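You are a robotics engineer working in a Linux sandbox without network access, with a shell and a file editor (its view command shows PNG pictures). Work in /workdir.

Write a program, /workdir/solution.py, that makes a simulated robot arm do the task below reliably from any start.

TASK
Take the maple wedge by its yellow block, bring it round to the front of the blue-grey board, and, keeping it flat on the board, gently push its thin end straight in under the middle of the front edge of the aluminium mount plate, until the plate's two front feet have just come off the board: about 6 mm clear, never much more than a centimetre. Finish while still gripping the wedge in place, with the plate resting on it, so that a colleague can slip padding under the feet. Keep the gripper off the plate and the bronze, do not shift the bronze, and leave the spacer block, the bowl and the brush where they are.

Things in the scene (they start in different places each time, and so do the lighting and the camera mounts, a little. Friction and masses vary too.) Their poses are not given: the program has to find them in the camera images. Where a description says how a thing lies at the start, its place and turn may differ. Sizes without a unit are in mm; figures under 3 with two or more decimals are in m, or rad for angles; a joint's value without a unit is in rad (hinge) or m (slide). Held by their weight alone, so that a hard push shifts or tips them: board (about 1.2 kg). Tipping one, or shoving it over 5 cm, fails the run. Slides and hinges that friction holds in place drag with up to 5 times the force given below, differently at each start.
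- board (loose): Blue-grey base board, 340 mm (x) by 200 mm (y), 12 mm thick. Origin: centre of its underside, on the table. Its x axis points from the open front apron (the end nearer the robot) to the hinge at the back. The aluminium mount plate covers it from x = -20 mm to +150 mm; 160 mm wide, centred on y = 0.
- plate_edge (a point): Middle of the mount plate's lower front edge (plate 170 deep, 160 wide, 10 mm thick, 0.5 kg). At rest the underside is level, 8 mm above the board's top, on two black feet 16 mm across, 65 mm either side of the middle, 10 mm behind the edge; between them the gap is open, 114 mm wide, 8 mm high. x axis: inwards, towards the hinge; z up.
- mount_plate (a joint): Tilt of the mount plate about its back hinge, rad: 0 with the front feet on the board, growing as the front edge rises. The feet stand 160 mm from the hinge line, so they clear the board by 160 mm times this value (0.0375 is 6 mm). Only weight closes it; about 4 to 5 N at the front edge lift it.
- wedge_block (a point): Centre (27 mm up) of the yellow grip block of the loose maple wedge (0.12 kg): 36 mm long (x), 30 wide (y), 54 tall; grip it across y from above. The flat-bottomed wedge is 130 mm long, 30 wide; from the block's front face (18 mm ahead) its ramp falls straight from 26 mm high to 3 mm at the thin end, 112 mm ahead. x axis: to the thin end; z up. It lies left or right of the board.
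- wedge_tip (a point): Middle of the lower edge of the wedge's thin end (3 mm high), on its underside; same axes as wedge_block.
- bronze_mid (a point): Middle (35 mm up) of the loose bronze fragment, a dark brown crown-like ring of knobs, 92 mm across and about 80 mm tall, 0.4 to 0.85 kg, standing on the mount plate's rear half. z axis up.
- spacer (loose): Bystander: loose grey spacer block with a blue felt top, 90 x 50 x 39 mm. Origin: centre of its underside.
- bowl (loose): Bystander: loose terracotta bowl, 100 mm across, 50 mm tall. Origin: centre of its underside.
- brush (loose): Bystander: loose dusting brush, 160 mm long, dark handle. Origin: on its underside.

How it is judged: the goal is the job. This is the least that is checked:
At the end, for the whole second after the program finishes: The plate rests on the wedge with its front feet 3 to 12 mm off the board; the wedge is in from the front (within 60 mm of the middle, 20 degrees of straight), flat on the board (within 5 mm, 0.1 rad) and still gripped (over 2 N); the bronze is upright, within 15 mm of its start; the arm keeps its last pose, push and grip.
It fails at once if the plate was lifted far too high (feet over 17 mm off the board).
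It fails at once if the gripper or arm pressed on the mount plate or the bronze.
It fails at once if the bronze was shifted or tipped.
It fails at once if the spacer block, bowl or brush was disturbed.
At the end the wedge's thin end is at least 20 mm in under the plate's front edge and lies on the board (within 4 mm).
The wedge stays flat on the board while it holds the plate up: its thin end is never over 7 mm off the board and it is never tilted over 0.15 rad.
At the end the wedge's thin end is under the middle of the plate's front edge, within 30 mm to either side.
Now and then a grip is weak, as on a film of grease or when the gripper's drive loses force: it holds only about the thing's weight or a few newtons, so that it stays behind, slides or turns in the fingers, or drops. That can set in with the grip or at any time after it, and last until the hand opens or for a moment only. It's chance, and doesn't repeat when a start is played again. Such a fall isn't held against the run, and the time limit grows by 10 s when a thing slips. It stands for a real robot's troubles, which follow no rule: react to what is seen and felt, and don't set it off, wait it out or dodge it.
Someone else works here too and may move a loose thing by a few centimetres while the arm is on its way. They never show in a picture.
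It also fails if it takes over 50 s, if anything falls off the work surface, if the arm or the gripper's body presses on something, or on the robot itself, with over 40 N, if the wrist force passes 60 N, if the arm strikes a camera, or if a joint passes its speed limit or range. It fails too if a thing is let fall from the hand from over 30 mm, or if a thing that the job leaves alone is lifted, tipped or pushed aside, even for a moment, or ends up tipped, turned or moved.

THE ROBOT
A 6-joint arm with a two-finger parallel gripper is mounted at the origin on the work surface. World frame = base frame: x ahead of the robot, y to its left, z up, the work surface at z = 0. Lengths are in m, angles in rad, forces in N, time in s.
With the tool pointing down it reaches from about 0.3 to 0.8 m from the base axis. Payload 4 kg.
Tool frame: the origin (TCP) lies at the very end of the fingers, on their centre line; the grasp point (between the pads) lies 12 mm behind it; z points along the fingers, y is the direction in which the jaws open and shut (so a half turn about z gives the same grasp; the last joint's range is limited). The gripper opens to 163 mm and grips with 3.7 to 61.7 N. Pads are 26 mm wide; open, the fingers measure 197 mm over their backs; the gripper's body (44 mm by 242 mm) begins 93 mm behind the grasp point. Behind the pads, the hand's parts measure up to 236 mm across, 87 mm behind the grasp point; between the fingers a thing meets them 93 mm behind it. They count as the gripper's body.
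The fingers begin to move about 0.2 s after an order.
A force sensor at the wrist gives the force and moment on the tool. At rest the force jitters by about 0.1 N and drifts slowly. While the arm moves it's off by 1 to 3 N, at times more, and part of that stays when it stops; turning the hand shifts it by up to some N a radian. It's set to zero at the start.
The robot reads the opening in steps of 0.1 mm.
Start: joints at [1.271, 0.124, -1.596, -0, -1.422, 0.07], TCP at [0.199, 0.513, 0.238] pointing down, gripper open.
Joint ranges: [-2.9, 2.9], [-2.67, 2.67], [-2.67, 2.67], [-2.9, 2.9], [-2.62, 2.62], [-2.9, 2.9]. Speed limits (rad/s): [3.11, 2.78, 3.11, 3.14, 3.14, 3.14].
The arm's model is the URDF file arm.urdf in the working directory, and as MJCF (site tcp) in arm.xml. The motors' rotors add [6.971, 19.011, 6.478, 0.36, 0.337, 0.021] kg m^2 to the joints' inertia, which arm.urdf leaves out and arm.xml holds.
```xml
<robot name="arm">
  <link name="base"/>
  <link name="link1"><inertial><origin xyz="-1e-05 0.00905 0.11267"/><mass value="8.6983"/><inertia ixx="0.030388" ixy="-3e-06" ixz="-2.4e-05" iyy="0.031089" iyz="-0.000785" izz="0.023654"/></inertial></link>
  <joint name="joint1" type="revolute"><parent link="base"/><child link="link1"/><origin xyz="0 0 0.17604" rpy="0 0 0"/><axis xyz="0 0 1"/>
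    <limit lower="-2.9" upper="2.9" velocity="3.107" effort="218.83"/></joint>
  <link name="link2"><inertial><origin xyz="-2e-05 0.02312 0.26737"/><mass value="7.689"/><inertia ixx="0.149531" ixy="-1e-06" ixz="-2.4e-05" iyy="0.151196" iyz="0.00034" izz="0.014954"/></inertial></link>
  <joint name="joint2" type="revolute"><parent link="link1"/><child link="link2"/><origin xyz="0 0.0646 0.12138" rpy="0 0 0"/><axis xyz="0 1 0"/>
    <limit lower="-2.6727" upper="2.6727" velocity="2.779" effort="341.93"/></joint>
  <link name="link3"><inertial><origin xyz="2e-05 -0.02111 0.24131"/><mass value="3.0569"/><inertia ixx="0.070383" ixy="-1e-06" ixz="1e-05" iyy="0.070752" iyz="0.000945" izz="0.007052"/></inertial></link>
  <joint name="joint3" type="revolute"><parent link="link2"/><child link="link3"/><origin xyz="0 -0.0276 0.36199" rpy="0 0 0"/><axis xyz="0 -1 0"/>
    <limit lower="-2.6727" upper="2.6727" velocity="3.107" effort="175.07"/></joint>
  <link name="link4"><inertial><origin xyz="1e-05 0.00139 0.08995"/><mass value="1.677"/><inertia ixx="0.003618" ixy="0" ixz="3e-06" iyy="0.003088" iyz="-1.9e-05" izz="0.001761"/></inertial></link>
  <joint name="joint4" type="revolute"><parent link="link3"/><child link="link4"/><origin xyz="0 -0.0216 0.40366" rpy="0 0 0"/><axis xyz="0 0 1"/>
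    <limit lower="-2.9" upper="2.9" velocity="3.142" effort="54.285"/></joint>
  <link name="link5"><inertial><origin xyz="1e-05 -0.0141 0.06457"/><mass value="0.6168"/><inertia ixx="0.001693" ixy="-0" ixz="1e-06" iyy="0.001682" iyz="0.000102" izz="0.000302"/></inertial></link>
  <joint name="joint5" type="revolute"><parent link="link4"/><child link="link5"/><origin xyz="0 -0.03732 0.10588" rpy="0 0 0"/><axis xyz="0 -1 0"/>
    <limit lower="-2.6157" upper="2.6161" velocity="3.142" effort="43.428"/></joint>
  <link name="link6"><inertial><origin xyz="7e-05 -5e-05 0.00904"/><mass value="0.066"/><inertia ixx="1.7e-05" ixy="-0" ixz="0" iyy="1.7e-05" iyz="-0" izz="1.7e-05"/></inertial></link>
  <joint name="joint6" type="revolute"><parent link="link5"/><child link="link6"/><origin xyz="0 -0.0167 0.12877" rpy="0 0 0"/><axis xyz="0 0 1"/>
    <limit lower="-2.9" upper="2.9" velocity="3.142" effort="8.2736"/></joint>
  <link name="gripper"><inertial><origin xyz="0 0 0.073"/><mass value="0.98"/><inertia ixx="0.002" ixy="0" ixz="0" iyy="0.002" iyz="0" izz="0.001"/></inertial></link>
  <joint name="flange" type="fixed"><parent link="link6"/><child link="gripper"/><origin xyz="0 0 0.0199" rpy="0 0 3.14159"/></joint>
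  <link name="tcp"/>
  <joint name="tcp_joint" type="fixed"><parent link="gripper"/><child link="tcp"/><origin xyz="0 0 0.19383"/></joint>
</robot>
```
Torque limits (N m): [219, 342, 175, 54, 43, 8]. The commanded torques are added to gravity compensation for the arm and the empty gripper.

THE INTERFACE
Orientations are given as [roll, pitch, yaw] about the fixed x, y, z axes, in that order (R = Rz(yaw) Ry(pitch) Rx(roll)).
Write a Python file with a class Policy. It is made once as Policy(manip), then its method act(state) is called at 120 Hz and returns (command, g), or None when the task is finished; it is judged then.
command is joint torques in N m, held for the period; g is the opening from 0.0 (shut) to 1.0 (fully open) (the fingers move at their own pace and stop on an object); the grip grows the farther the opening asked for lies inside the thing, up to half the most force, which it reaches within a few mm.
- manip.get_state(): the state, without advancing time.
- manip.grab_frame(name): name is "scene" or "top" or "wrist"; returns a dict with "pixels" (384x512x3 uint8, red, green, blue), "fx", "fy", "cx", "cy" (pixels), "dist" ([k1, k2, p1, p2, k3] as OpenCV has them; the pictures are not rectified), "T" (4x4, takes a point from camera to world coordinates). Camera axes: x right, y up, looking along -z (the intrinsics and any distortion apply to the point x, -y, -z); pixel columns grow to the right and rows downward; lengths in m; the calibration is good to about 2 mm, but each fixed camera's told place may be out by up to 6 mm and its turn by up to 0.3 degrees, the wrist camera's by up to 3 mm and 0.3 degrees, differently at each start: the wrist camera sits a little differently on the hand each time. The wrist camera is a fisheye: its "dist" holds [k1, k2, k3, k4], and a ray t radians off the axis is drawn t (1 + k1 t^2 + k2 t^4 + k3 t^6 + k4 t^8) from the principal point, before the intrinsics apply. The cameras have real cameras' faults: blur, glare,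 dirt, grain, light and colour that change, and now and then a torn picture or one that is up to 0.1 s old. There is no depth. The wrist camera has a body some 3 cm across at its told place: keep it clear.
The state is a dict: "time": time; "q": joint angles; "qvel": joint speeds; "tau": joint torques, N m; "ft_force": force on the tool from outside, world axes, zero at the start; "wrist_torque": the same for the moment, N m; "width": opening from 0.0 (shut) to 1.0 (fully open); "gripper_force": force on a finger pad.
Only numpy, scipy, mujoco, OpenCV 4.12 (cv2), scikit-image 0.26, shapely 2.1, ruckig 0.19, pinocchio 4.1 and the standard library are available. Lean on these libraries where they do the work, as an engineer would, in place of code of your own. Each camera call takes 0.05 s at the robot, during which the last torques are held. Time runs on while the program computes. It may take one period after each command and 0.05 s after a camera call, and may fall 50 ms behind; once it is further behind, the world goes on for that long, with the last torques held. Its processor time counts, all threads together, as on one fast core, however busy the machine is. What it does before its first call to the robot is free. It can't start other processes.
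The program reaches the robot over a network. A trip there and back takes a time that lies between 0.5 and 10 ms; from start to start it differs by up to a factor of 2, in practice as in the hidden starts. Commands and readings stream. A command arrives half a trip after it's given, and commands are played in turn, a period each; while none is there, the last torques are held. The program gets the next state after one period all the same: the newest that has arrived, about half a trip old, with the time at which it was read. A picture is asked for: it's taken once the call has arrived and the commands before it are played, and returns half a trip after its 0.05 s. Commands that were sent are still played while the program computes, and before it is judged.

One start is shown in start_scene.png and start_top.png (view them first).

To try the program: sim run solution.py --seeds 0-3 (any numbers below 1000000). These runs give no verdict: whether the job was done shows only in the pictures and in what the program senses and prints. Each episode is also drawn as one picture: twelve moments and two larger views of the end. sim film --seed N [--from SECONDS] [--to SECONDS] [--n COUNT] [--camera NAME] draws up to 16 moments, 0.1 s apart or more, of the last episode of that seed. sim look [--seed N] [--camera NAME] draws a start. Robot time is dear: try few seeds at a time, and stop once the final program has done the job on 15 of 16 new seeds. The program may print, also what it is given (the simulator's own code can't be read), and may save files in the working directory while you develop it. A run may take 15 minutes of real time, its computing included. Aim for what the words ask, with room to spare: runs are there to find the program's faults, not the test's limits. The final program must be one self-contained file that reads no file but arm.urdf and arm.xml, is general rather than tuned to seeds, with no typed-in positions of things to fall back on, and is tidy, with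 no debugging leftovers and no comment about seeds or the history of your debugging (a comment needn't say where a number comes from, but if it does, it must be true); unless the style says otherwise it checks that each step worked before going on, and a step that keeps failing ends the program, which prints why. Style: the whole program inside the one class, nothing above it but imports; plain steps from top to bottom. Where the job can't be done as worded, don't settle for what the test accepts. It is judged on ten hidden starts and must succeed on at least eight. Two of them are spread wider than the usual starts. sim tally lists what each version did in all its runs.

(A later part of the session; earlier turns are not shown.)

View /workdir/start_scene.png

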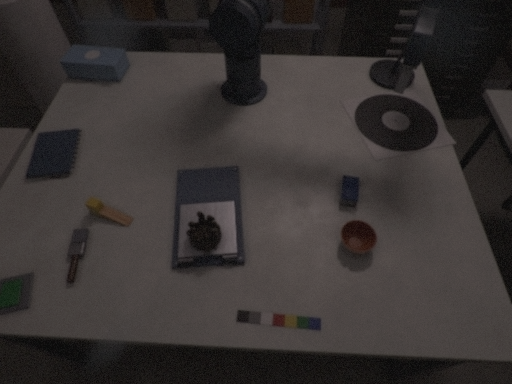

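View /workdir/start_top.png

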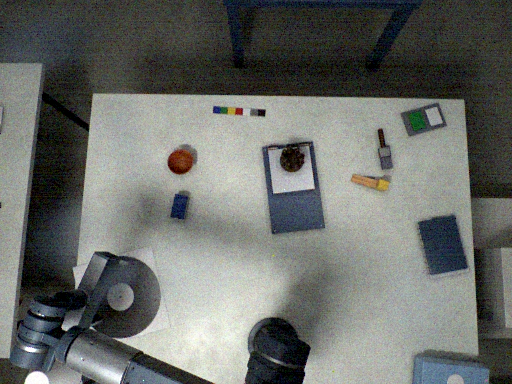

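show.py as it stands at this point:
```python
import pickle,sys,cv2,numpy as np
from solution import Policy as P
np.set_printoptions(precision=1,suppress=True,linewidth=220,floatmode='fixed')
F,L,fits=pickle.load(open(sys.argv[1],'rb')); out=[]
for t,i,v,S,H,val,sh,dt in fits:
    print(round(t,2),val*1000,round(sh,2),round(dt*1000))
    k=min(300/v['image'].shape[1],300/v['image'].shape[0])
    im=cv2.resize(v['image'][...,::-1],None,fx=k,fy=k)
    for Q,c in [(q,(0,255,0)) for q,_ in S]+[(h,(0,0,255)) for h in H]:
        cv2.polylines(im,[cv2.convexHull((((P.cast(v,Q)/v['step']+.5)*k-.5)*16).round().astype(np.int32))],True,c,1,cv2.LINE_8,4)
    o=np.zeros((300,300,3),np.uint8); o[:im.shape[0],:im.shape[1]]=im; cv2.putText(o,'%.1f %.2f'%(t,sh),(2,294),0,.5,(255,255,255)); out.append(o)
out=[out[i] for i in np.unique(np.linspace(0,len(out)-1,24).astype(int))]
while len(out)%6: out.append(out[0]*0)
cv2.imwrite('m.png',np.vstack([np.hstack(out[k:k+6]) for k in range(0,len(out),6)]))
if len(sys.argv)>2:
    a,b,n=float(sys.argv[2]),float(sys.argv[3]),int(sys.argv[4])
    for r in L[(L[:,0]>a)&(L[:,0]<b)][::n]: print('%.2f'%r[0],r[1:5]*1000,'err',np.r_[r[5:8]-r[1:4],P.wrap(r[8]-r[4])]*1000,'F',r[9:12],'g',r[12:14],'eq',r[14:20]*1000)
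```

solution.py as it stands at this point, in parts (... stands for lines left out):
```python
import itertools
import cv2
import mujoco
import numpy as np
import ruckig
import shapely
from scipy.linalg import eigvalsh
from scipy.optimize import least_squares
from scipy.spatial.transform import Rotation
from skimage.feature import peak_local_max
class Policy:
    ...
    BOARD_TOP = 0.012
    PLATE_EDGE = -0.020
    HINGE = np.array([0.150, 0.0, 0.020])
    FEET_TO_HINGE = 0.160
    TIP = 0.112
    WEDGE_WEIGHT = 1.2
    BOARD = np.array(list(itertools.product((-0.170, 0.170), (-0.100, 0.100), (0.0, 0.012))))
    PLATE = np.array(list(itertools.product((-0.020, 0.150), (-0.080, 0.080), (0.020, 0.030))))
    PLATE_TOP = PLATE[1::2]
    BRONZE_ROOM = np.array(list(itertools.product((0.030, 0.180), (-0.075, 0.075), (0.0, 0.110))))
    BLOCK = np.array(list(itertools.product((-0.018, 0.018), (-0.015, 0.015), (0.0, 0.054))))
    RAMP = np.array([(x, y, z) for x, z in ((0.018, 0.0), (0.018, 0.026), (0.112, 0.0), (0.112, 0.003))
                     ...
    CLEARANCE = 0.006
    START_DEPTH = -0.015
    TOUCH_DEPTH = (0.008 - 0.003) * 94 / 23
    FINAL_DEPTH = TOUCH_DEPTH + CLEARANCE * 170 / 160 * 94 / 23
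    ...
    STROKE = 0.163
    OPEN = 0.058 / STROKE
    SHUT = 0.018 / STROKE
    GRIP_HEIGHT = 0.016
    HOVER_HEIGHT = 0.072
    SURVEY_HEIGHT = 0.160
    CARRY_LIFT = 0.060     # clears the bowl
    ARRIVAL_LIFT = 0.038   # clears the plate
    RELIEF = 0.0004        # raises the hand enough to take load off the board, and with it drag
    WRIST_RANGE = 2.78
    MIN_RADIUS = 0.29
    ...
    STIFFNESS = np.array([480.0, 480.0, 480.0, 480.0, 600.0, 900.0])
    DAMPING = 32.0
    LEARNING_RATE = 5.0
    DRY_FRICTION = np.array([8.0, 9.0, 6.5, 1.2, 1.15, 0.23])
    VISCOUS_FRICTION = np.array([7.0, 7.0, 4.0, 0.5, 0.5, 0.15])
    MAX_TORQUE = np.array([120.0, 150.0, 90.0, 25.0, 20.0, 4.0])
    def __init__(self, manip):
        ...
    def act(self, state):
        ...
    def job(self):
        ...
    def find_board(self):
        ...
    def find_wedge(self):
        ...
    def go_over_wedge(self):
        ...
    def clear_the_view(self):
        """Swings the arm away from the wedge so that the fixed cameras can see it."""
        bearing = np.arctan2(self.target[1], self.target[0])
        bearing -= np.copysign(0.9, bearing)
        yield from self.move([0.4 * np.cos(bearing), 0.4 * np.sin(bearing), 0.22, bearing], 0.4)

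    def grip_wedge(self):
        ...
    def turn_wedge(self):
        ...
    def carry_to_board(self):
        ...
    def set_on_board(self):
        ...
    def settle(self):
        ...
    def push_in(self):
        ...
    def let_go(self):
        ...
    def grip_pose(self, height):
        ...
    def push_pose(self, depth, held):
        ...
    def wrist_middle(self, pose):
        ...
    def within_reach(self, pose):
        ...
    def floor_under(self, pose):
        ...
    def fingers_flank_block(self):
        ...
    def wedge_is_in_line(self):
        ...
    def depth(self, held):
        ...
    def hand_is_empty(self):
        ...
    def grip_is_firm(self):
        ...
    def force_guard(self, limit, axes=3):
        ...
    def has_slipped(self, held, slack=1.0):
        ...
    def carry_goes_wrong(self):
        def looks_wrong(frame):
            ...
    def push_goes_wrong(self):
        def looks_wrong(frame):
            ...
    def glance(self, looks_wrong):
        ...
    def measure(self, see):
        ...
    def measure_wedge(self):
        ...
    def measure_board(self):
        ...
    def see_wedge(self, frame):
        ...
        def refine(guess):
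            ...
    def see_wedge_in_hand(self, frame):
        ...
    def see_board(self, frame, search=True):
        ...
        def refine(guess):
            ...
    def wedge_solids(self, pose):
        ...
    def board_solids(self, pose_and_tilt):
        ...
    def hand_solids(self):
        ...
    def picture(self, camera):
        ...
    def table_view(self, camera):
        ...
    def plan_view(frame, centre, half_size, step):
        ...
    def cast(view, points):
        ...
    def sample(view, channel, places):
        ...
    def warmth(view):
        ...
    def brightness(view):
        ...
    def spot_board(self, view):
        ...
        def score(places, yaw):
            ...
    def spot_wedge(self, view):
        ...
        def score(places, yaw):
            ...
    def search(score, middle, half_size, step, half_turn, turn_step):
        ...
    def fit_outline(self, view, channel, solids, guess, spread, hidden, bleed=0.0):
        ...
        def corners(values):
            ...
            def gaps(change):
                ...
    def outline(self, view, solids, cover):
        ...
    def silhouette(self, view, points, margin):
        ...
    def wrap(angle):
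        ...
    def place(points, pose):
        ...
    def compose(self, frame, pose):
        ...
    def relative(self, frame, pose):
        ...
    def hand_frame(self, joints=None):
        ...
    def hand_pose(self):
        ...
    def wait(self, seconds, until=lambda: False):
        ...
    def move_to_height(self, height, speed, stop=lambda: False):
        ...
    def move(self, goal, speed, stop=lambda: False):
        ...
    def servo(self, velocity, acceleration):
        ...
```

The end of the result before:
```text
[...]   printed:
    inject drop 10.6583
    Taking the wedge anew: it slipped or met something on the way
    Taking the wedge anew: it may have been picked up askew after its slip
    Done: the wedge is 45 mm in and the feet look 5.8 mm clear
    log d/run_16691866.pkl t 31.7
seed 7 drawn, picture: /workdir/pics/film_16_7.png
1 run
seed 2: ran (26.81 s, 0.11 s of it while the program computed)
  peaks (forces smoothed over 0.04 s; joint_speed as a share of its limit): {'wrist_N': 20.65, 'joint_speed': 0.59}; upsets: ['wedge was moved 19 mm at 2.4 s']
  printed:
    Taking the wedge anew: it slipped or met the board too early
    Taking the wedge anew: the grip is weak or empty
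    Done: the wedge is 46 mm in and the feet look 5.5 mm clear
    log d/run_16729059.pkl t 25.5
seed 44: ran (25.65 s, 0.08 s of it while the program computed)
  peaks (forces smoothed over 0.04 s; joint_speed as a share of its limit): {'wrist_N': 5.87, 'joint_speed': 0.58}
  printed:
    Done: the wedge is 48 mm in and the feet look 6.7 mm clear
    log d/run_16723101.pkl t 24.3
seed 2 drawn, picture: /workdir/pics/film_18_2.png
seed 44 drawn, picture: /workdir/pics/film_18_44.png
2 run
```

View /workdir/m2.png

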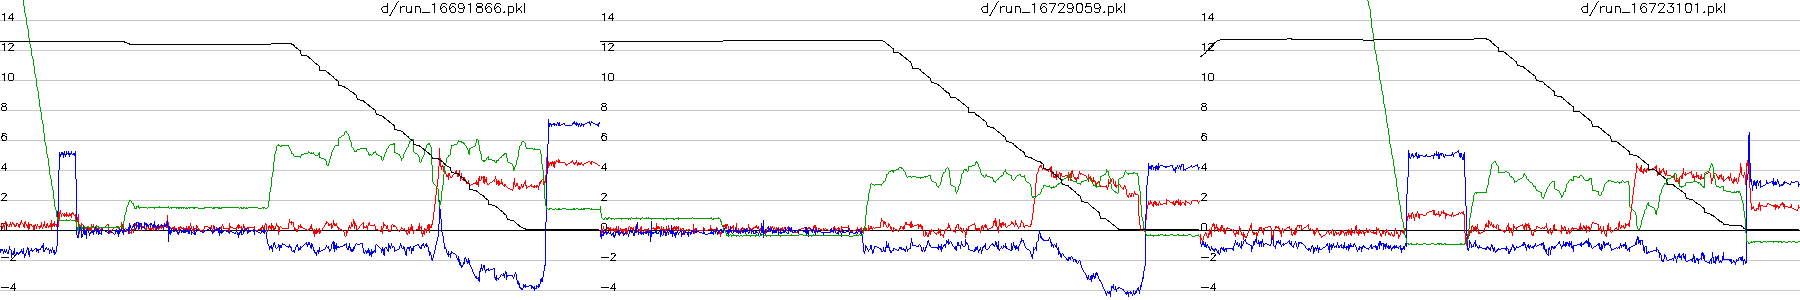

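```bash
cd /workdir; python show.py d/run_16729059.pkl 14.8 20.8 9 | grep err | sed 's/err.*F/F/; s/eq.*//'; python show.py d/run_16729059.pkl | awk '$1>14.5 && $1<21'; cat > summ.py <<'E'
import pickle,sys,numpy as np
for f in sys.argv[1:]:
    F,L,fits=pickle.load(open(f,'rb')); B=[x[5] for x in fits if x[3][0][1]<0 and x[6]>.5]
    K=L[L[:,0]>L[-1,0]-3.2]; fx=-(K[:,9]*np.cos(K[:,4])+K[:,10]*np.sin(K[:,4])); i=np.argmax(fx-np.median(fx[:25])>1.3)
    print(f,'board moved %.1f mm'%(np.linalg.norm(B[-1][:2]-B[0][:2])*1e3),'lift by touch %.1f'%(np.linalg.norm(K[-1,5:7]-K[i,5:7])*1e3*23/94*160/170),'peak fx %.1f'%fx.max(),'end z %.1f grip %.0f'%(L[-1,7]*1e3,L[-1,13]),'F',L[-1,9:12].round(1))
E
python summ.py $(grep -o 'd/run.*pkl' o.txt)
```

```text
14.81 [ 412.5  106.8   54.0 -243.9] F [-0.7 -0.1 -1.4] g [29.8 30.8] 
14.88 [ 411.8  106.7   54.0 -243.5] F [-0.5 -0.2 -1.5] g [29.8 30.9] 
15.03 [ 411.7  106.7   53.9 -243.4] F [-0.3 -0.1 -1.4] g [29.8 30.9] 
15.10 [ 411.7  106.7   53.2 -243.4] F [-0.8  0.3 -0.8] g [29.8 30.8] 
15.18 [ 411.7  106.7   51.8 -243.4] F [-0.7  0.2 -1.5] g [29.8 30.8] 
15.31 [ 411.7  106.7   48.9 -243.4] F [-0.1 -0.2 -0.9] g [29.8 30.8] 
15.38 [ 411.7  106.7   47.3 -243.4] F [-0.3  0.1 -1.0] g [29.8 30.9] 
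15.52 [ 411.7  106.7   44.3 -243.4] F [-0.4 -0.3 -0.7] g [29.8 30.9] 
15.59 [ 411.7  106.7   42.7 -243.4] F [-0.4 -0.1 -0.8] g [29.8 30.8] 
15.67 [ 411.7  106.7   41.0 -243.4] F [ 0.1  0.2 -0.9] g [29.8 30.9] 
15.81 [ 411.7  106.7   37.9 -243.4] F [-0.2  0.1 -1.1] g [29.8 30.9] 
15.88 [ 411.7  106.7   36.3 -243.4] F [-1.1  0.2  3.3] g [29.8 30.8] 
15.96 [ 411.7  106.7   35.7 -243.4] F [-0.0  0.3  3.8] g [29.8 30.9] 
16.03 [ 411.7  106.7   35.5 -243.4] F [-1.0 -0.0  3.4] g [29.8 30.8] 
16.11 [ 411.7  106.7   34.8 -243.4] F [-1.8  0.3  4.4] g [29.8 30.8] 
16.18 [ 411.7  106.7   33.7 -243.4] F [-1.3  0.2  4.1] g [29.8 30.8] 
16.26 [ 411.7  106.7   32.6 -243.4] F [-1.1  0.2  3.8] g [29.8 30.9] 
16.33 [ 411.7  106.7   31.5 -243.4] F [-1.1  0.3  4.2] g [29.8 30.8] 
16.41 [ 411.7  106.7   30.3 -243.4] F [-1.1  0.0  4.0] g [29.8 30.9] 
16.48 [ 411.7  106.7   29.3 -243.4] F [-1.2  0.0  4.0] g [29.8 30.9] 
16.56 [ 411.7  106.7   28.8 -243.4] F [-3.3  0.2 21.6] g [29.8 30.8] 
16.63 [ 411.7  106.7   28.8 -243.4] F [-3.2  0.4 20.7] g [29.8 30.8] 
16.71 [ 411.7  106.7   28.8 -243.4] F [-3.0  0.2 20.5] g [29.8 30.9] 
16.78 [ 411.7  106.7   28.8 -243.4] F [-1.8 -1.2 -1.9] g [31.2  0.0] 
16.86 [ 411.7  106.7   28.8 -243.4] F [-0.2 -0.3  0.2] g [42.0  0.0] 
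16.93 [ 411.7  106.7   28.8 -243.4] F [-0.2 -0.3  0.2] g [53.8  0.0] 
17.01 [ 411.7  106.7   28.8 -243.4] F [-0.3 -0.1 -0.1] g [57.1  0.0] 
17.08 [ 411.7  106.7   28.8 -243.4] F [-0.2  0.0  0.1] g [57.8  0.0] 
17.27 [ 411.7  106.7   28.8 -243.4] F [-0.3 -0.3 -0.1] g [58.0  0.0] 
17.35 [ 411.8  106.7   28.8 -243.8] F [ 0.0 -0.1  0.2] g [58.0  0.0] 
17.43 [ 412.1  106.5   28.5 -246.9] F [-0.4 -0.2 -0.4] g [58.0  0.0] 
17.50 [ 412.6  106.3   28.1 -251.0] F [ 0.3 -0.4 -0.5] g [58.0  0.0] 
17.57 [ 412.8  106.2   28.0 -252.2] F [ 0.0 -0.1 -0.2] g [58.0  0.0] 
17.65 [ 412.8  106.2   28.0 -252.2] F [ 0.1 -0.4 -0.2] g [58.0  0.0] 
17.73 [ 412.8  106.2   28.0 -252.2] F [-0.3 -0.2 -0.1] g [58.0  0.0] 
17.80 [ 412.8  106.2   28.0 -252.2] F [ 0.0 -0.4 -0.2] g [58.0  0.0] 
17.88 [ 412.8  106.2   28.0 -252.2] F [ 0.0 -0.3 -0.2] g [51.4  0.0] 
17.95 [ 412.8  106.2   28.0 -252.2] F [-0.3 -0.3 -0.2] g [38.2  0.0] 
18.02 [ 412.8  106.2   28.0 -252.2] F [-0.0 -0.2 -0.0] g [29.8 30.7] 
18.10 [ 412.8  106.2   28.0 -252.2] F [-0.1 -0.2 -0.2] g [29.8 30.7] 
18.18 [ 412.8  106.2   28.0 -252.2] F [-0.0 -0.5 -0.1] g [29.8 30.7] 
18.25 [ 412.8  106.2   28.0 -252.2] F [-0.1 -0.0 -0.0] g [30.0  6.3] 
18.32 [ 412.8  106.2   28.0 -252.2] F [-0.2 -0.0 -0.1] g [30.0  5.4] 
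18.40 [ 412.8  106.2   28.0 -252.2] F [-0.0  0.0 -0.3] g [30.0  5.4] 
18.48 [ 412.8  106.2   28.0 -252.2] F [-0.1 -0.2 -0.4] g [30.7  0.0] 
18.55 [ 412.8  106.2   28.0 -252.2] F [-0.3 -0.0 -0.3] g [40.7  0.0] 
18.62 [ 412.8  106.2   28.0 -252.2] F [ 0.2 -0.4 -0.1] g [53.1  0.0] 
18.70 [ 412.8  106.2   28.0 -252.2] F [-0.1 -0.4 -0.2] g [57.0  0.0] 
18.77 [ 412.8  106.2   28.0 -252.2] F [-0.2 -0.1 -0.2] g [57.8  0.0] 
18.98 [ 412.8  106.2   28.0 -252.2] F [-0.0 -0.1 -0.2] g [58.0  0.0] 
19.05 [ 412.7  106.2   28.0 -252.6] F [-0.0 -0.2 -0.2] g [58.0  0.0] 
19.12 [ 412.7  106.1   28.0 -256.1] F [ 0.2 -0.3  0.0] g [58.0  0.0] 
19.20 [ 412.6  106.0   28.0 -260.1] F [-0.4 -0.2 -0.1] g [58.0  0.0] 
19.27 [ 412.6  106.0   28.0 -260.8] F [-0.2 -0.4 -0.2] g [58.0  0.0] 
19.35 [ 412.6  106.0   28.0 -260.8] F [-0.1 -0.3 -0.1] g [58.0  0.0] 
19.43 [ 412.6  106.0   28.0 -260.8] F [-0.1 -0.2 -0.2] g [58.0  0.0] 
19.50 [ 412.6  106.0   28.0 -260.8] F [-0.1 -0.1 -0.2] g [57.2  0.0] 
19.57 [ 412.6  106.0   28.0 -260.8] F [-0.2  0.2 -0.2] g [47.2  0.0] 
19.65 [ 412.6  106.0   28.0 -260.8] F [ 0.0 -0.1 -0.3] g [33.5  0.0] 
19.73 [ 412.6  106.0   28.0 -260.8] F [-0.0 -0.3 -0.1] g [29.8 30.8] 
19.80 [ 412.6  106.0   28.0 -260.8] F [-0.2 -0.1  0.1] g [29.8 30.8] 
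19.88 [ 412.6  106.0   28.0 -260.8] F [-0.0  0.0 -0.1] g [29.8 30.8] 
19.95 [ 412.6  106.0   28.0 -260.8] F [ 0.1 -0.3 -0.2] g [29.8 30.8] 
20.02 [ 412.6  106.0   28.0 -260.8] F [-0.0 -0.1  0.1] g [29.8 30.8] 
20.16 [ 412.6  106.0   28.0 -260.8] F [-0.1 -0.1 -0.2] g [29.8 30.8] 
20.30 [ 412.6  106.0   28.0 -260.8] F [-0.2 -0.2 -0.1] g [29.8 30.8] 
20.38 [ 412.6  106.0   28.0 -260.8] F [-0.0 -0.2 -0.3] g [29.8 30.8] 
20.51 [ 412.6  106.0   28.0 -260.8] F [-0.1 -0.0 -0.2] g [29.8 30.8] 
20.64 [ 412.6  106.0   28.0 -260.8] F [-0.0 -0.3 -0.2] g [29.8 30.8] 
20.72 [ 412.6  106.0   28.0 -260.8] F [-0.0 -0.1 -0.1] g [29.8 30.8] 
15.02 [  3.1  -0.6 -18.5  -1.7] 0.54 12
15.26 [  3.1  -0.7 -18.5  -0.3] 0.54 18
15.51 [  3.1  -0.7 -18.5  -0.9] 0.54 19
15.77 [  3.2  -0.7 -18.4  -0.7] 0.54 14
17.17 [ 412.8  106.2    7.9 -252.2] 0.98 17
17.26 [ 412.7  106.2    7.8 -252.3] 0.98 11
18.88 [ 412.7  106.0    7.8 -260.7] 0.98 17
18.97 [ 412.6  106.0    7.8 -260.8] 0.98 14
20.13 [  1.9  -0.3 -17.2   0.3] 0.97 13
20.23 [  2.0  -0.4 -17.2   0.4] 0.97 20
20.48 [ 557.7   69.8   -2.7 -245.5   19.6] 0.81 21
20.57 [ 557.7   69.8   -2.6 -245.2   19.5] 0.81 18
20.81 [  0.9  -0.4 -18.9   0.2] 0.98 16
20.91 [  0.8  -0.4 -18.9   0.2] 0.98 13
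d/run_16691866.pkl board moved 0.3 mm lift by touch 5.5 peak fx 5.4 end z 28.1 grip 31 F [-4.3  0.4  7.2]
d/run_16729059.pkl board moved 0.7 mm lift by touch 5.4 peak fx 4.3 end z 28.0 grip 31 F [-1.8  0.6  4.2]
d/run_16723101.pkl board moved 0.2 mm lift by touch 5.7 peak fx 4.6 end z 27.9 grip 31 F [-1.2 -0.9  3. ]
```

```bash
cd /workdir; python show.py d/run_16729059.pkl | awk '$1>7 && $1<15'; python -c "
import pickle;F,L,f=pickle.load(open('d/run_16729059.pkl','rb'));K=L[(L[:,0]>8.5)&(L[:,0]<15)];print(K[:,13].min(),abs(K[:,9:12]).max(0))"; sed -n '/def carry_to_board/,/def see_board/p' solution.py
```

```text
7.99 [  0.5  -0.9 -17.7   6.4] 0.98 24
8.08 [  0.5  -0.9 -17.7   6.4] 0.97 16
8.18 [  0.2  -1.0 -18.6   6.9] 0.98 13
8.44 [  0.2  -0.8 -18.7   3.3] 0.98 16
8.68 [  1.6  -1.2 -18.7   6.4] 0.54 14
8.93 [  1.5  -0.9 -18.8   3.5] 0.54 15
9.19 [  1.4  -0.9 -18.8   4.5] 0.54 19
9.43 [  1.3  -0.9 -18.8   4.3] 0.54 20
9.68 [  1.4  -1.0 -18.8   4.8] 0.54 16
9.94 [  1.3  -1.0 -18.8   5.7] 0.54 10
10.18 [  1.3  -1.0 -18.8   5.5] 0.54 16
10.43 [  1.2  -1.0 -18.9   5.4] 0.73 11
10.68 [  1.2  -0.9 -18.8   3.3] 0.73 10
10.94 [  1.4  -0.9 -18.8   5.0] 0.54 15
11.18 [  1.9  -0.4 -18.8  -1.2] 0.54 25
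11.43 [  1.8  -0.4 -18.7  -2.2] 0.54 16
11.69 [  1.9  -0.3 -18.7  -2.9] 0.54 16
11.93 [  1.8  -0.4 -18.7  -1.3] 0.54 15
12.18 [  1.9  -0.3 -18.7  -1.7] 0.54 16
12.44 [  1.8  -0.3 -18.7  -1.7] 0.54 16
12.68 [  2.6  -0.1 -18.6   6.9] 0.54 14
12.93 [  3.0  -0.3 -18.5  -2.8] 0.54 17
13.19 [  3.2  -0.6 -18.5   0.6] 0.54 16
13.43 [  3.2  -0.7 -18.5   1.5] 0.54 15
13.68 [  3.0  -0.6 -18.5  -1.5] 0.54 11
13.92 [ 557.8   69.5   -2.7 -245.2   21.7] 0.86 19
14.02 [ 557.8   69.5   -2.7 -244.9   21.5] 0.86 26
14.27 [  3.8  -0.6 -17.6  -1.7] 0.96 12
14.36 [  3.7  -0.6 -17.6  -1.6] 0.96 17
30.840012431144714 [1.33041272 1.86080833 2.40569492]
    def carry_to_board(self):
        """Lifts the wedge over the bystanders, turns it beside the apron and brings it over the board."""
        _, y, _, yaw = self.relative(self.board, self.wedge)
        high = self.GRIP_HEIGHT + self.CARRY_LIFT
        over_apron = self.push_pose(self.START_DEPTH, self.held)
        over_apron[2] = self.GRIP_HEIGHT + self.ARRIVAL_LIFT
        route = [(np.r_[self.target[:2], high, self.target[3]], 0.1)]
        if abs(y) > 0.18 or abs(yaw) > 0.5:
            beside = self.within_reach(self.compose(self.board, [-0.15, np.copysign(0.23, y), 0, 0]))
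            middle = self.wrist_middle(beside)
            route += [(np.r_[beside[:2], high, np.clip(self.target[3], middle - 2.4, middle + 2.4)], 0.18),
                      (np.r_[beside[:2], high, over_apron[3]], 0.2)]
        for goal, speed in route + [(over_apron, 0.14)]:
            knocked = self.force_guard(7.0)
            if not (yield from self.move(goal, speed, lambda: knocked() or self.carry_goes_wrong())):
                self.may_be_askew = True
                return "it slipped or met something on the way"
        return None

    def set_on_board(self):
        """Lines the wedge up in front of the plate and lowers it until the board takes its weight."""
        yield from self.measure_board()
        held = yield from self.measure(self.see_wedge_in_hand)
        if self.has_slipped(held):
            return "it slipped on the way"
        yield from self.move(self.push_pose(self.START_DEPTH, held), 0.1)
        flat = self.BOARD_TOP + self.GRIP_HEIGHT
        knocked = self.force_guard(4.0)
        if not (yield from self.move_to_height(flat + 0.002, 0.022, lambda: knocked() or self.carry_goes_wrong())):
            return "it slipped or met the board too early"
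        yield from self.wait(0.25)
        self.unloaded = self.force[2] + self.WEDGE_WEIGHT
        yield from self.settle()
        if abs(self.hand_pose()[2] - flat) > 0.0013:
            return "it did not come to lie flat on the board"
        if self.may_be_askew:
            return "it may have been picked up askew after its slip"
        return None

    def settle(self):
        """Lowers the hand until the board bears the wedge and its load."""
        yield from self.move_to_height(self.target[2] - 0.005, 0.003, lambda: self.force[2] > self.unloaded)

    def push_in(self):
        """Slides the wedge in, if possible in one stroke: starting anew under load can drag the board."""
        tilt = yield from self.measure_board()
        first_place = self.board[:2]
        for stroke in itertools.count():
            held = yield from self.measure(self.see_wedge_in_hand)
            if self.has_slipped(held) or not self.grip_is_firm():
                return "it slipped during the push"
            depth = self.depth(held)
            if depth < self.TOUCH_DEPTH:
                self.level = tilt
            if abs(depth - self.FINAL_DEPTH) < 0.005:
                break
            if np.linalg.norm(self.board[:2] - first_place) > 0.009:
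                raise RuntimeError("the board gives way before the wedge")
            if stroke == 4:
                raise RuntimeError("the wedge does not go in to its depth")
            yield from self.move_to_height(self.hand_pose()[2] + self.RELIEF, 0.005)
            butted, jammed = self.force_guard(3.0, axes=2), self.force_guard(12.0)
            yield from self.move(self.push_pose(self.FINAL_DEPTH, held), 0.02, lambda: (
                jammed() or (butted() and self.depth(held) < 0.008) or self.push_goes_wrong()))
            if self.depth(held) < 0.010:
                yield from self.move(self.push_pose(self.START_DEPTH, held), 0.03, self.force_guard(12.0))
                return "it slipped, or its thin end did not enter the gap"
            yield from self.settle()
            tilt = yield from self.measure_board()
        clearance = (tilt - self.level) * self.FEET_TO_HINGE
        if not 0.003 < clearance < 0.011:
            raise RuntimeError(f"the wedge is in, but the feet look {clearance * 1000:.1f} mm clear")
        print(f"Done: the wedge is {depth * 1000:.0f} mm in and the feet look {clearance * 1000:.1f} mm clear")
        return None

    def let_go(self):
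        """Sets the wedge down, if it is still in the hand, and opens the fingers."""
        if self.held is not None:
            self.wedge = self.compose(self.target, self.held)
            x, y, _, yaw = self.relative(self.board, self.wedge)
            if 0.075 < abs(y) < 0.13 and not self.hand_is_empty():
                # On the board's edge it could topple.
                clear = self.compose(self.board, [x, np.copysign(0.14, y), 0.0, yaw])
                yield from self.move(np.r_[clear[:2], self.target[2:]], 0.08, self.force_guard(7.0))
                self.wedge = self.compose(self.target, self.held)
            self.wedge[2] = self.floor_under(self.wedge)
            landed = self.force_guard(8.0)
            for lift, speed in ((0.035, 0.06), (0.0005, 0.015)):
                height = self.wedge[2] + self.GRIP_HEIGHT + lift
                if height < self.target[2] and not (landed() or self.hand_is_empty()):
                    yield from self.move_to_height(height, speed, lambda: landed() or self.hand_is_empty())
            if self.wedge_is_in_line():
                self.may_be_askew = False
        self.held = None
        self.opening = self.OPEN
        yield from self.wait(1.0, lambda: self.state["width"] > 0.95 * self.OPEN)

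    # ------------------------------------------------------------------ where the hand goes

    def grip_pose(self, height):
        """The hand's pose over the block; back to front if the wrist can't turn far enough."""
        middle = self.wrist_middle(self.wedge)
        turn = self.wrap(self.wedge[3] - middle)
        already_there = abs(middle + turn - self.target[3]) < 0.5
        if abs(turn) > self.WRIST_RANGE + (0.05 if already_there else 0.0):
            turn = self.wrap(turn + np.pi)
        return np.r_[self.wedge[:2], self.wedge[2] + height, middle + turn]

    def push_pose(self, depth, held):
        """The hand's pose, at its present height, that puts the thin end at this depth."""
        wedge = self.compose(self.board, [self.PLATE_EDGE + depth - self.TIP, 0, 0, 0])
        pose = self.compose(wedge, self.relative(held, np.zeros(4)))
        pose[2] = self.target[2]
        return pose

    def wrist_middle(self, pose):
        """The hand's yaw at this place with the last joint in the middle of its range."""
        sideways = self.model.body_pos[:, 1].sum()
        return np.arctan2(pose[1], pose[0]) - np.arcsin(sideways / np.hypot(*pose[:2]))

    def within_reach(self, pose):
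        return np.r_[pose[:2] * max(1.0, self.MIN_RADIUS / np.hypot(*pose[:2])), pose[2:]]

    def floor_under(self, pose):
        x, y = self.relative(self.board, pose)[:2]
        return self.BOARD_TOP if abs(x) < 0.18 and abs(y) < 0.105 else 0.0

    # ------------------------------------------------------------------ checks

    def fingers_flank_block(self):
        miss = self.relative(self.target, self.grip_pose(self.GRIP_HEIGHT))
        return bool(np.all(np.abs(miss) < [0.04, 0.009, 0.015, 0.2]))

    def wedge_is_in_line(self):
        x, y, _, yaw = self.relative(self.board, self.wedge)
        return -0.16 < x < 0.0 and abs(y) < 0.012 and abs(yaw) < 0.12

    def depth(self, held):
        """How far the thin end is in under the plate's edge."""
        wedge = self.relative(self.board, self.compose(self.hand_pose(), held))
        return self.compose(wedge, [self.TIP, 0, 0, 0])[0] - self.PLATE_EDGE

    def hand_is_empty(self):
        return self.state["width"] * self.STROKE < 0.026

    def grip_is_firm(self):
        return self.state["gripper_force"] > 12.0 and 0.026 < self.state["width"] * self.STROKE < 0.035

    def force_guard(self, limit, axes=3):
        """A test of whether the wrist force has changed by more than the limit (with two axes: sideways)."""
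        before = self.force.copy()
        return lambda: np.linalg.norm((self.force - before)[:axes]) > limit

    def has_slipped(self, held, slack=1.0):
        allowed = slack * np.array([0.004, 0.003, 0.004, 0.06])
        return held is None or bool(np.any(np.abs(held - self.held) > allowed))

    def carry_goes_wrong(self):
        def looks_wrong(frame):
            return self.has_slipped(self.see_wedge_in_hand(frame), slack=1.5)

        return not self.grip_is_firm() or self.glance(looks_wrong)

    def push_goes_wrong(self):
        def looks_wrong(frame):
            board = self.see_board(frame, search=False)
            dragged = board is not None and np.linalg.norm(board[:2] - self.board[:2]) > 0.003
            return dragged or self.has_slipped(self.see_wedge_in_hand(frame), slack=1.5)

        return not self.grip_is_firm() or self.glance(looks_wrong)

    def glance(self, looks_wrong):
        """Takes a look now and then under way. A bad picture counts only if a second bears it out."""
        if self.state["time"] < self.next_glance:
            return False
        self.next_glance = self.state["time"] + 0.25
        return all(looks_wrong(self.picture("wrist")) for _ in range(2))

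    # ------------------------------------------------------------------ wrist camera

    def measure(self, see):
        """With the arm at rest, takes pictures until two agree. Gives their mean, or None."""
        yield from self.wait(0.15)
        seen = []
        for _ in range(5):
            now = see(self.picture("wrist"))
            yield from self.wait(0.03)
            if now is not None:
                for other in seen:
                    if np.all(np.abs(now - other)[:3] < 0.003) and abs(now[3] - other[3]) < 0.04:
                        return (now + other) / 2
                seen.append(now)
        return None

    def measure_wedge(self):
        wedge = yield from self.measure(self.see_wedge)
        if wedge is not None:
            self.wedge = wedge
        return wedge is not None

    def measure_board(self):
        """Brings the board's pose up to date and gives the plate's tilt."""
        for _ in range(3):
            seen = yield from self.measure(self.see_board)
            if seen is not None:
                self.board = seen[:4] * [1, 1, 0, 1]
                return seen[4]
        raise RuntimeError("the wrist camera does not find the board and the plate")

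    def see_wedge(self, frame):
        """The pose of the wedge lying below the hand, or None."""
        hidden = [self.place(part, self.hand_pose()) for part in self.hand_solids()]
        hidden.append(self.place(self.PLATE, self.board))

        def refine(guess):
            view = self.plan_view(frame, self.compose(guess, [0.045, 0, 0.02, 0]), (0.12, 0.12), 0.001)
            return self.fit_outline(view, self.warmth(view), self.wedge_solids, guess,
                                    [0.02, 0.02, 0.001, 0.3], hidden, bleed=0.0005)

        pose, share = refine(self.wedge)
        if share < 0.75:
            guesses = [self.compose(self.wedge, [along, 0, 0, 0]) for along in (-0.036, -0.018, 0.018)]
            guesses.append(self.spot_wedge(self.plan_view(frame, [*self.wedge[:2], 0.04], (0.25, 0.25), 0.003)))
            fits = [refine(guess) for guess in guesses if guess is not None]
            pose, share = max([(pose, share)] + fits, key=lambda fit: fit[1])
        pose[2:] = self.floor_under(pose), self.wedge[3] + self.wrap(pose[3] - self.wedge[3])
        return pose if share > 0.5 else None

    def see_wedge_in_hand(self, frame):
        """The wedge's pose in the hand, or None if it is far from its place."""
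        view = self.plan_view(dict(frame, T=self.mount), [0.04, 0.0, 0.0], (0.11, 0.05), 0.001)
        hidden = self.hand_solids() + [self.place(self.PLATE, self.relative(self.hand_pose(), self.board))]
        held, share = self.fit_outline(view, self.warmth(view), self.wedge_solids, self.held,
                                       [0.01, 0.01, 0.0005, 0.1], hidden, bleed=0.0005)
        return held if share > 0.5 else None

    def see_board(self, frame, search=True):
```

```bash
cd /workdir; python - <<'E'
s=open('solution.py').read()
def rep(a,b):
    global s
    assert s.count(a)==1,a
    s=s.replace(a,b)
rep('''        x, y, _, yaw = self.relative(self.board, self.wedge)
        return -0.16 < x < 0.0 and abs(y) < 0.012 and abs(yaw) < 0.12
''','''        """Whether it can be pushed from where it lies. Once under the plate it is not to be lifted."""
        x, y, _, yaw = self.relative(self.board, self.wedge)
        slack = 3.0 if x + self.TIP > self.PLATE_EDGE else 1.0
        return -0.16 < x < 0.0 and abs(y) < 0.012 * slack and abs(yaw) < 0.12 * slack
''')
rep('''            if abs(depth - self.FINAL_DEPTH) < 0.005:
                break
            if np.linalg.norm(self.board[:2] - first_place) > 0.009:''','''            shift = np.linalg.norm(self.board[:2] - first_place)
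            if abs(depth - self.FINAL_DEPTH) < 0.005:
                break
            if shift > 0.009:''')
rep('''        print(f"Done: the wedge is {depth * 1000:.0f} mm in and the feet look {clearance * 1000:.1f} mm clear")''','''        print(f"Done: wedge {depth * 1000:.0f} mm in, feet {clearance * 1000:.1f} mm clear, "
              f"board shifted {shift * 1000:.1f} mm")''')
rep('''        bearing = np.arctan2(self.target[1], self.target[0])''','''        bearing = np.arctan2(self.target[1], self.target[0])''')
open('solution.py','w').write(s)
E
grep -n "DBG\|dbg\|seed" solution.py; sim run solution.py --seeds 100-103; sim run solution.py --seeds 104-107
```

```text
seed 100: ran (25.15 s, 0.15 s of it while the program computed)
  peaks (forces smoothed over 0.04 s; joint_speed as a share of its limit): {'wrist_N': 6.66, 'joint_speed': 0.57}
  printed:
    Done: wedge 44 mm in, feet 5.2 mm clear, board shifted 1.0 mm
seed 101: ran (25.72 s, 0.15 s of it while the program computed)
  peaks (forces smoothed over 0.04 s; joint_speed as a share of its limit): {'wrist_N': 5.43, 'joint_speed': 0.58}
  printed:
    Done: wedge 46 mm in, feet 6.0 mm clear, board shifted 0.1 mm
seed 102: ran (22.51 s, 0.16 s of it while the program computed)
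  peaks (forces smoothed over 0.04 s; joint_speed as a share of its limit): {'wrist_N': 4.89, 'joint_speed': 0.59}; upsets: ['wedge was moved 26 mm at 1.3 s']
  printed:
    Done: wedge 47 mm in, feet 5.6 mm clear, board shifted 0.2 mm
seed 103: ran (23.31 s, 0.13 s of it while the program computed)
  peaks (forces smoothed over 0.04 s; joint_speed as a share of its limit): {'wrist_N': 6.26, 'joint_speed': 0.58}; upsets: ['wedge was moved 18 mm at 1.4 s']
  printed:
    Done: wedge 45 mm in, feet 5.6 mm clear, board shifted 0.6 mm
seed 100 drawn, picture: /workdir/pics/film_22_100.png
seed 101 drawn, picture: /workdir/pics/film_22_101.png
seed 102 drawn, picture: /workdir/pics/film_22_102.png
seed 103 drawn, picture: /workdir/pics/film_22_103.png
4 run
seed 104: ran (23.69 s, 0.1 s of it while the program computed)
  peaks (forces smoothed over 0.04 s; joint_speed as a share of its limit): {'wrist_N': 4.86, 'joint_speed': 0.37}
  printed:
    Done: wedge 46 mm in, feet 5.8 mm clear, board shifted 0.6 mm
seed 105: ran (22.13 s, 0.28 s of it while the program computed)
  peaks (forces smoothed over 0.04 s; joint_speed as a share of its limit): {'wrist_N': 4.63, 'joint_speed': 0.57}; upsets: ['wedge was moved 29 mm at 1.3 s']
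  printed:
    Done: wedge 45 mm in, feet 5.9 mm clear, board shifted 0.4 mm
seed 106: ran (24.62 s, 0.11 s of it while the program computed)
  peaks (forces smoothed over 0.04 s; joint_speed as a share of its limit): {'wrist_N': 5.44, 'joint_speed': 0.57}
  printed:
    Done: wedge 46 mm in, feet 6.3 mm clear, board shifted 0.5 mm
seed 107: ran (23.41 s, 0.1 s of it while the program computed)
  peaks (forces smoothed over 0.04 s; joint_speed as a share of its limit): {'wrist_N': 6.12, 'joint_speed': 0.56}
  printed:
    Done: wedge 45 mm in, feet 4.5 mm clear, board shifted 1.2 mm
seed 104 drawn, picture: /workdir/pics/film_26_104.png
seed 105 drawn, picture: /workdir/pics/film_26_105.png
seed 106 drawn, picture: /workdir/pics/film_26_106.png
seed 107 drawn, picture: /workdir/pics/film_26_107.png
4 run
```

```bash
cd /workdir; sim run solution.py --seeds 108-111; sim run solution.py --seeds 112-115; python -c "
import cv2,glob,numpy as np
o=[]
for s in range(100,116):
    I=cv2.imread(glob.glob(f'pics/film_*_{s}.png')[0]); o.append(np.hstack([I[:225,:300],I[450:675,900:1200],cv2.resize(I[675:1000,100:533],(300,225),interpolation=cv2.INTER_AREA)]))
cv2.imwrite('m.png',np.vstack([np.hstack(o[k:k+2]) for k in range(0,16,2)]))"; sim tally
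```

View /workdir/m.png

```text
seed 108: ran (23.22 s, 0.29 s of it while the program computed)
  peaks (forces smoothed over 0.04 s; joint_speed as a share of its limit): {'wrist_N': 6.38, 'joint_speed': 0.56}; upsets: ['wedge was moved 27 mm at 1.8 s']
  printed:
    Done: wedge 45 mm in, feet 5.5 mm clear, board shifted 0.2 mm
seed 109: ran (23.34 s, 0.12 s of it while the program computed)
  peaks (forces smoothed over 0.04 s; joint_speed as a share of its limit): {'wrist_N': 5.69, 'joint_speed': 0.5}
  printed:
    Done: wedge 45 mm in, feet 6.0 mm clear, board shifted 0.3 mm
seed 110: ran (26.42 s, 0.16 s of it while the program computed)
  peaks (forces smoothed over 0.04 s; joint_speed as a share of its limit): {'wrist_N': 6.58, 'joint_speed': 0.57}
  printed:
    Taking the wedge anew: the grip is weak or empty
    Done: wedge 46 mm in, feet 6.6 mm clear, board shifted 0.3 mm
seed 111: ran (25.14 s, 0.11 s of it while the program computed)
  peaks (forces smoothed over 0.04 s; joint_speed as a share of its limit): {'wrist_N': 6.4, 'joint_speed': 0.57}
  printed:
    Taking the wedge anew: the grip is weak or empty
    Done: wedge 46 mm in, feet 5.1 mm clear, board shifted 0.3 mm
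seed 108 drawn, picture: /workdir/pics/film_30_108.png
seed 109 drawn, picture: /workdir/pics/film_30_109.png
seed 110 drawn, picture: /workdir/pics/film_30_110.png
seed 111 drawn, picture: /workdir/pics/film_30_111.png
4 run
seed 112: ran (22.32 s, 0.13 s of it while the program computed)
  peaks (forces smoothed over 0.04 s; joint_speed as a share of its limit): {'wrist_N': 5.93, 'joint_speed': 0.57}
  printed:
    Done: wedge 45 mm in, feet 5.9 mm clear, board shifted 0.6 mm
seed 113: ran (44.13 s, 0.67 s of it while the program computed)
  peaks (forces smoothed over 0.04 s; joint_speed as a share of its limit): {'wrist_N': 5.82, 'joint_speed': 0.57}
  printed:
    Taking the wedge anew: it slipped, or its thin end did not enter the gap
    Taking the wedge anew: it slipped, or its thin end did not enter the gap
    Taking the wedge anew: it slipped, or its thin end did not enter the gap
    Taking the wedge anew: it slipped, or its thin end did not enter the gap
    Taking the wedge anew: it slipped, or its thin end did not enter the gap
    Stopped: too many tries at the wedge; in the last one it slipped, or its thin end did not enter the gap
seed 114: ran (24.95 s, 0.24 s of it while the program computed)
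  peaks (forces smoothed over 0.04 s; joint_speed as a share of its limit): {'wrist_N': 5.24, 'joint_speed': 0.6}
  printed:
    Done: wedge 47 mm in, feet 5.6 mm clear, board shifted 0.5 mm
seed 115: ran (20.72 s, 0.12 s of it while the program computed)
  peaks (forces smoothed over 0.04 s; joint_speed as a share of its limit): {'wrist_N': 1.45, 'joint_speed': 0.4}
  printed:
    Taking the wedge anew: it does not lie straight in the fingers
    Taking the wedge anew: it does not lie straight in the fingers
    Taking the wedge anew: it does not lie straight in the fingers
    Taking the wedge anew: it does not lie straight in the fingers
    Taking the wedge anew: it does not lie straight in the fingers
    Stopped: too many tries at the wedge; in the last one it does not lie straight in the fingers
seed 112 drawn, picture: /workdir/pics/film_34_112.png
seed 113 drawn, picture: /workdir/pics/film_34_113.png
seed 114 drawn, picture: /workdir/pics/film_34_114.png
seed 115 drawn, picture: /workdir/pics/film_34_115.png
4 run
version 1, probe.py: 1 runs, on seeds 0; peak wrist force 1 N, highest fall 0 mm, largest shift of a thing to be left alone 0 mm
version 2, dev.py: 1 runs, on seeds 1; peak wrist force 4 N, highest fall 0 mm, largest shift of a thing to be left alone 3 mm
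version 3, dev.py: 1 runs, on seeds 2; peak wrist force 39 N, highest fall 0 mm, largest shift of a thing to be left alone 10 mm
version 4, dev.py: 4 runs, on seeds 2-5; peak wrist force 6 N, highest fall 0 mm, largest shift of a thing to be left alone 4 mm
version 5, dev.py: 4 runs, on seeds 6,11,41,44; peak wrist force 10 N, highest fall 0 mm, largest shift of a thing to be left alone 4 mm
version 6, dev_drop.py: 1 runs, on seeds 7; peak wrist force 6 N, highest fall 32 mm, largest shift of a thing to be left alone 20 mm
version 7, dev_weak.py: 1 runs, on seeds 8; peak wrist force 6 N, highest fall 0 mm, largest shift of a thing to be left alone 4 mm
version 8, dev_push.py: 1 runs, on seeds 9; peak wrist force 7 N, highest fall 0 mm, largest shift of a thing to be left alone 4 mm
version 9, dev_edge.py: 1 runs, on seeds 10; peak wrist force 19 N, highest fall 16 mm, largest shift of a thing to be left alone 4 mm
version 10, dev_drop.py: 1 runs, on seeds 7; peak wrist force 8 N, highest fall 40 mm, largest shift of a thing to be left alone 4 mm
version 11, dev.py: 2 runs, on seeds 2,44; peak wrist force 21 N, highest fall 0 mm, largest shift of a thing to be left alone 4 mm
version 12, solution.py as it stands: 16 runs, on seeds 100-115; peak wrist force 7 N, highest fall 1 mm, largest shift of a thing to be left alone 7 mm
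```

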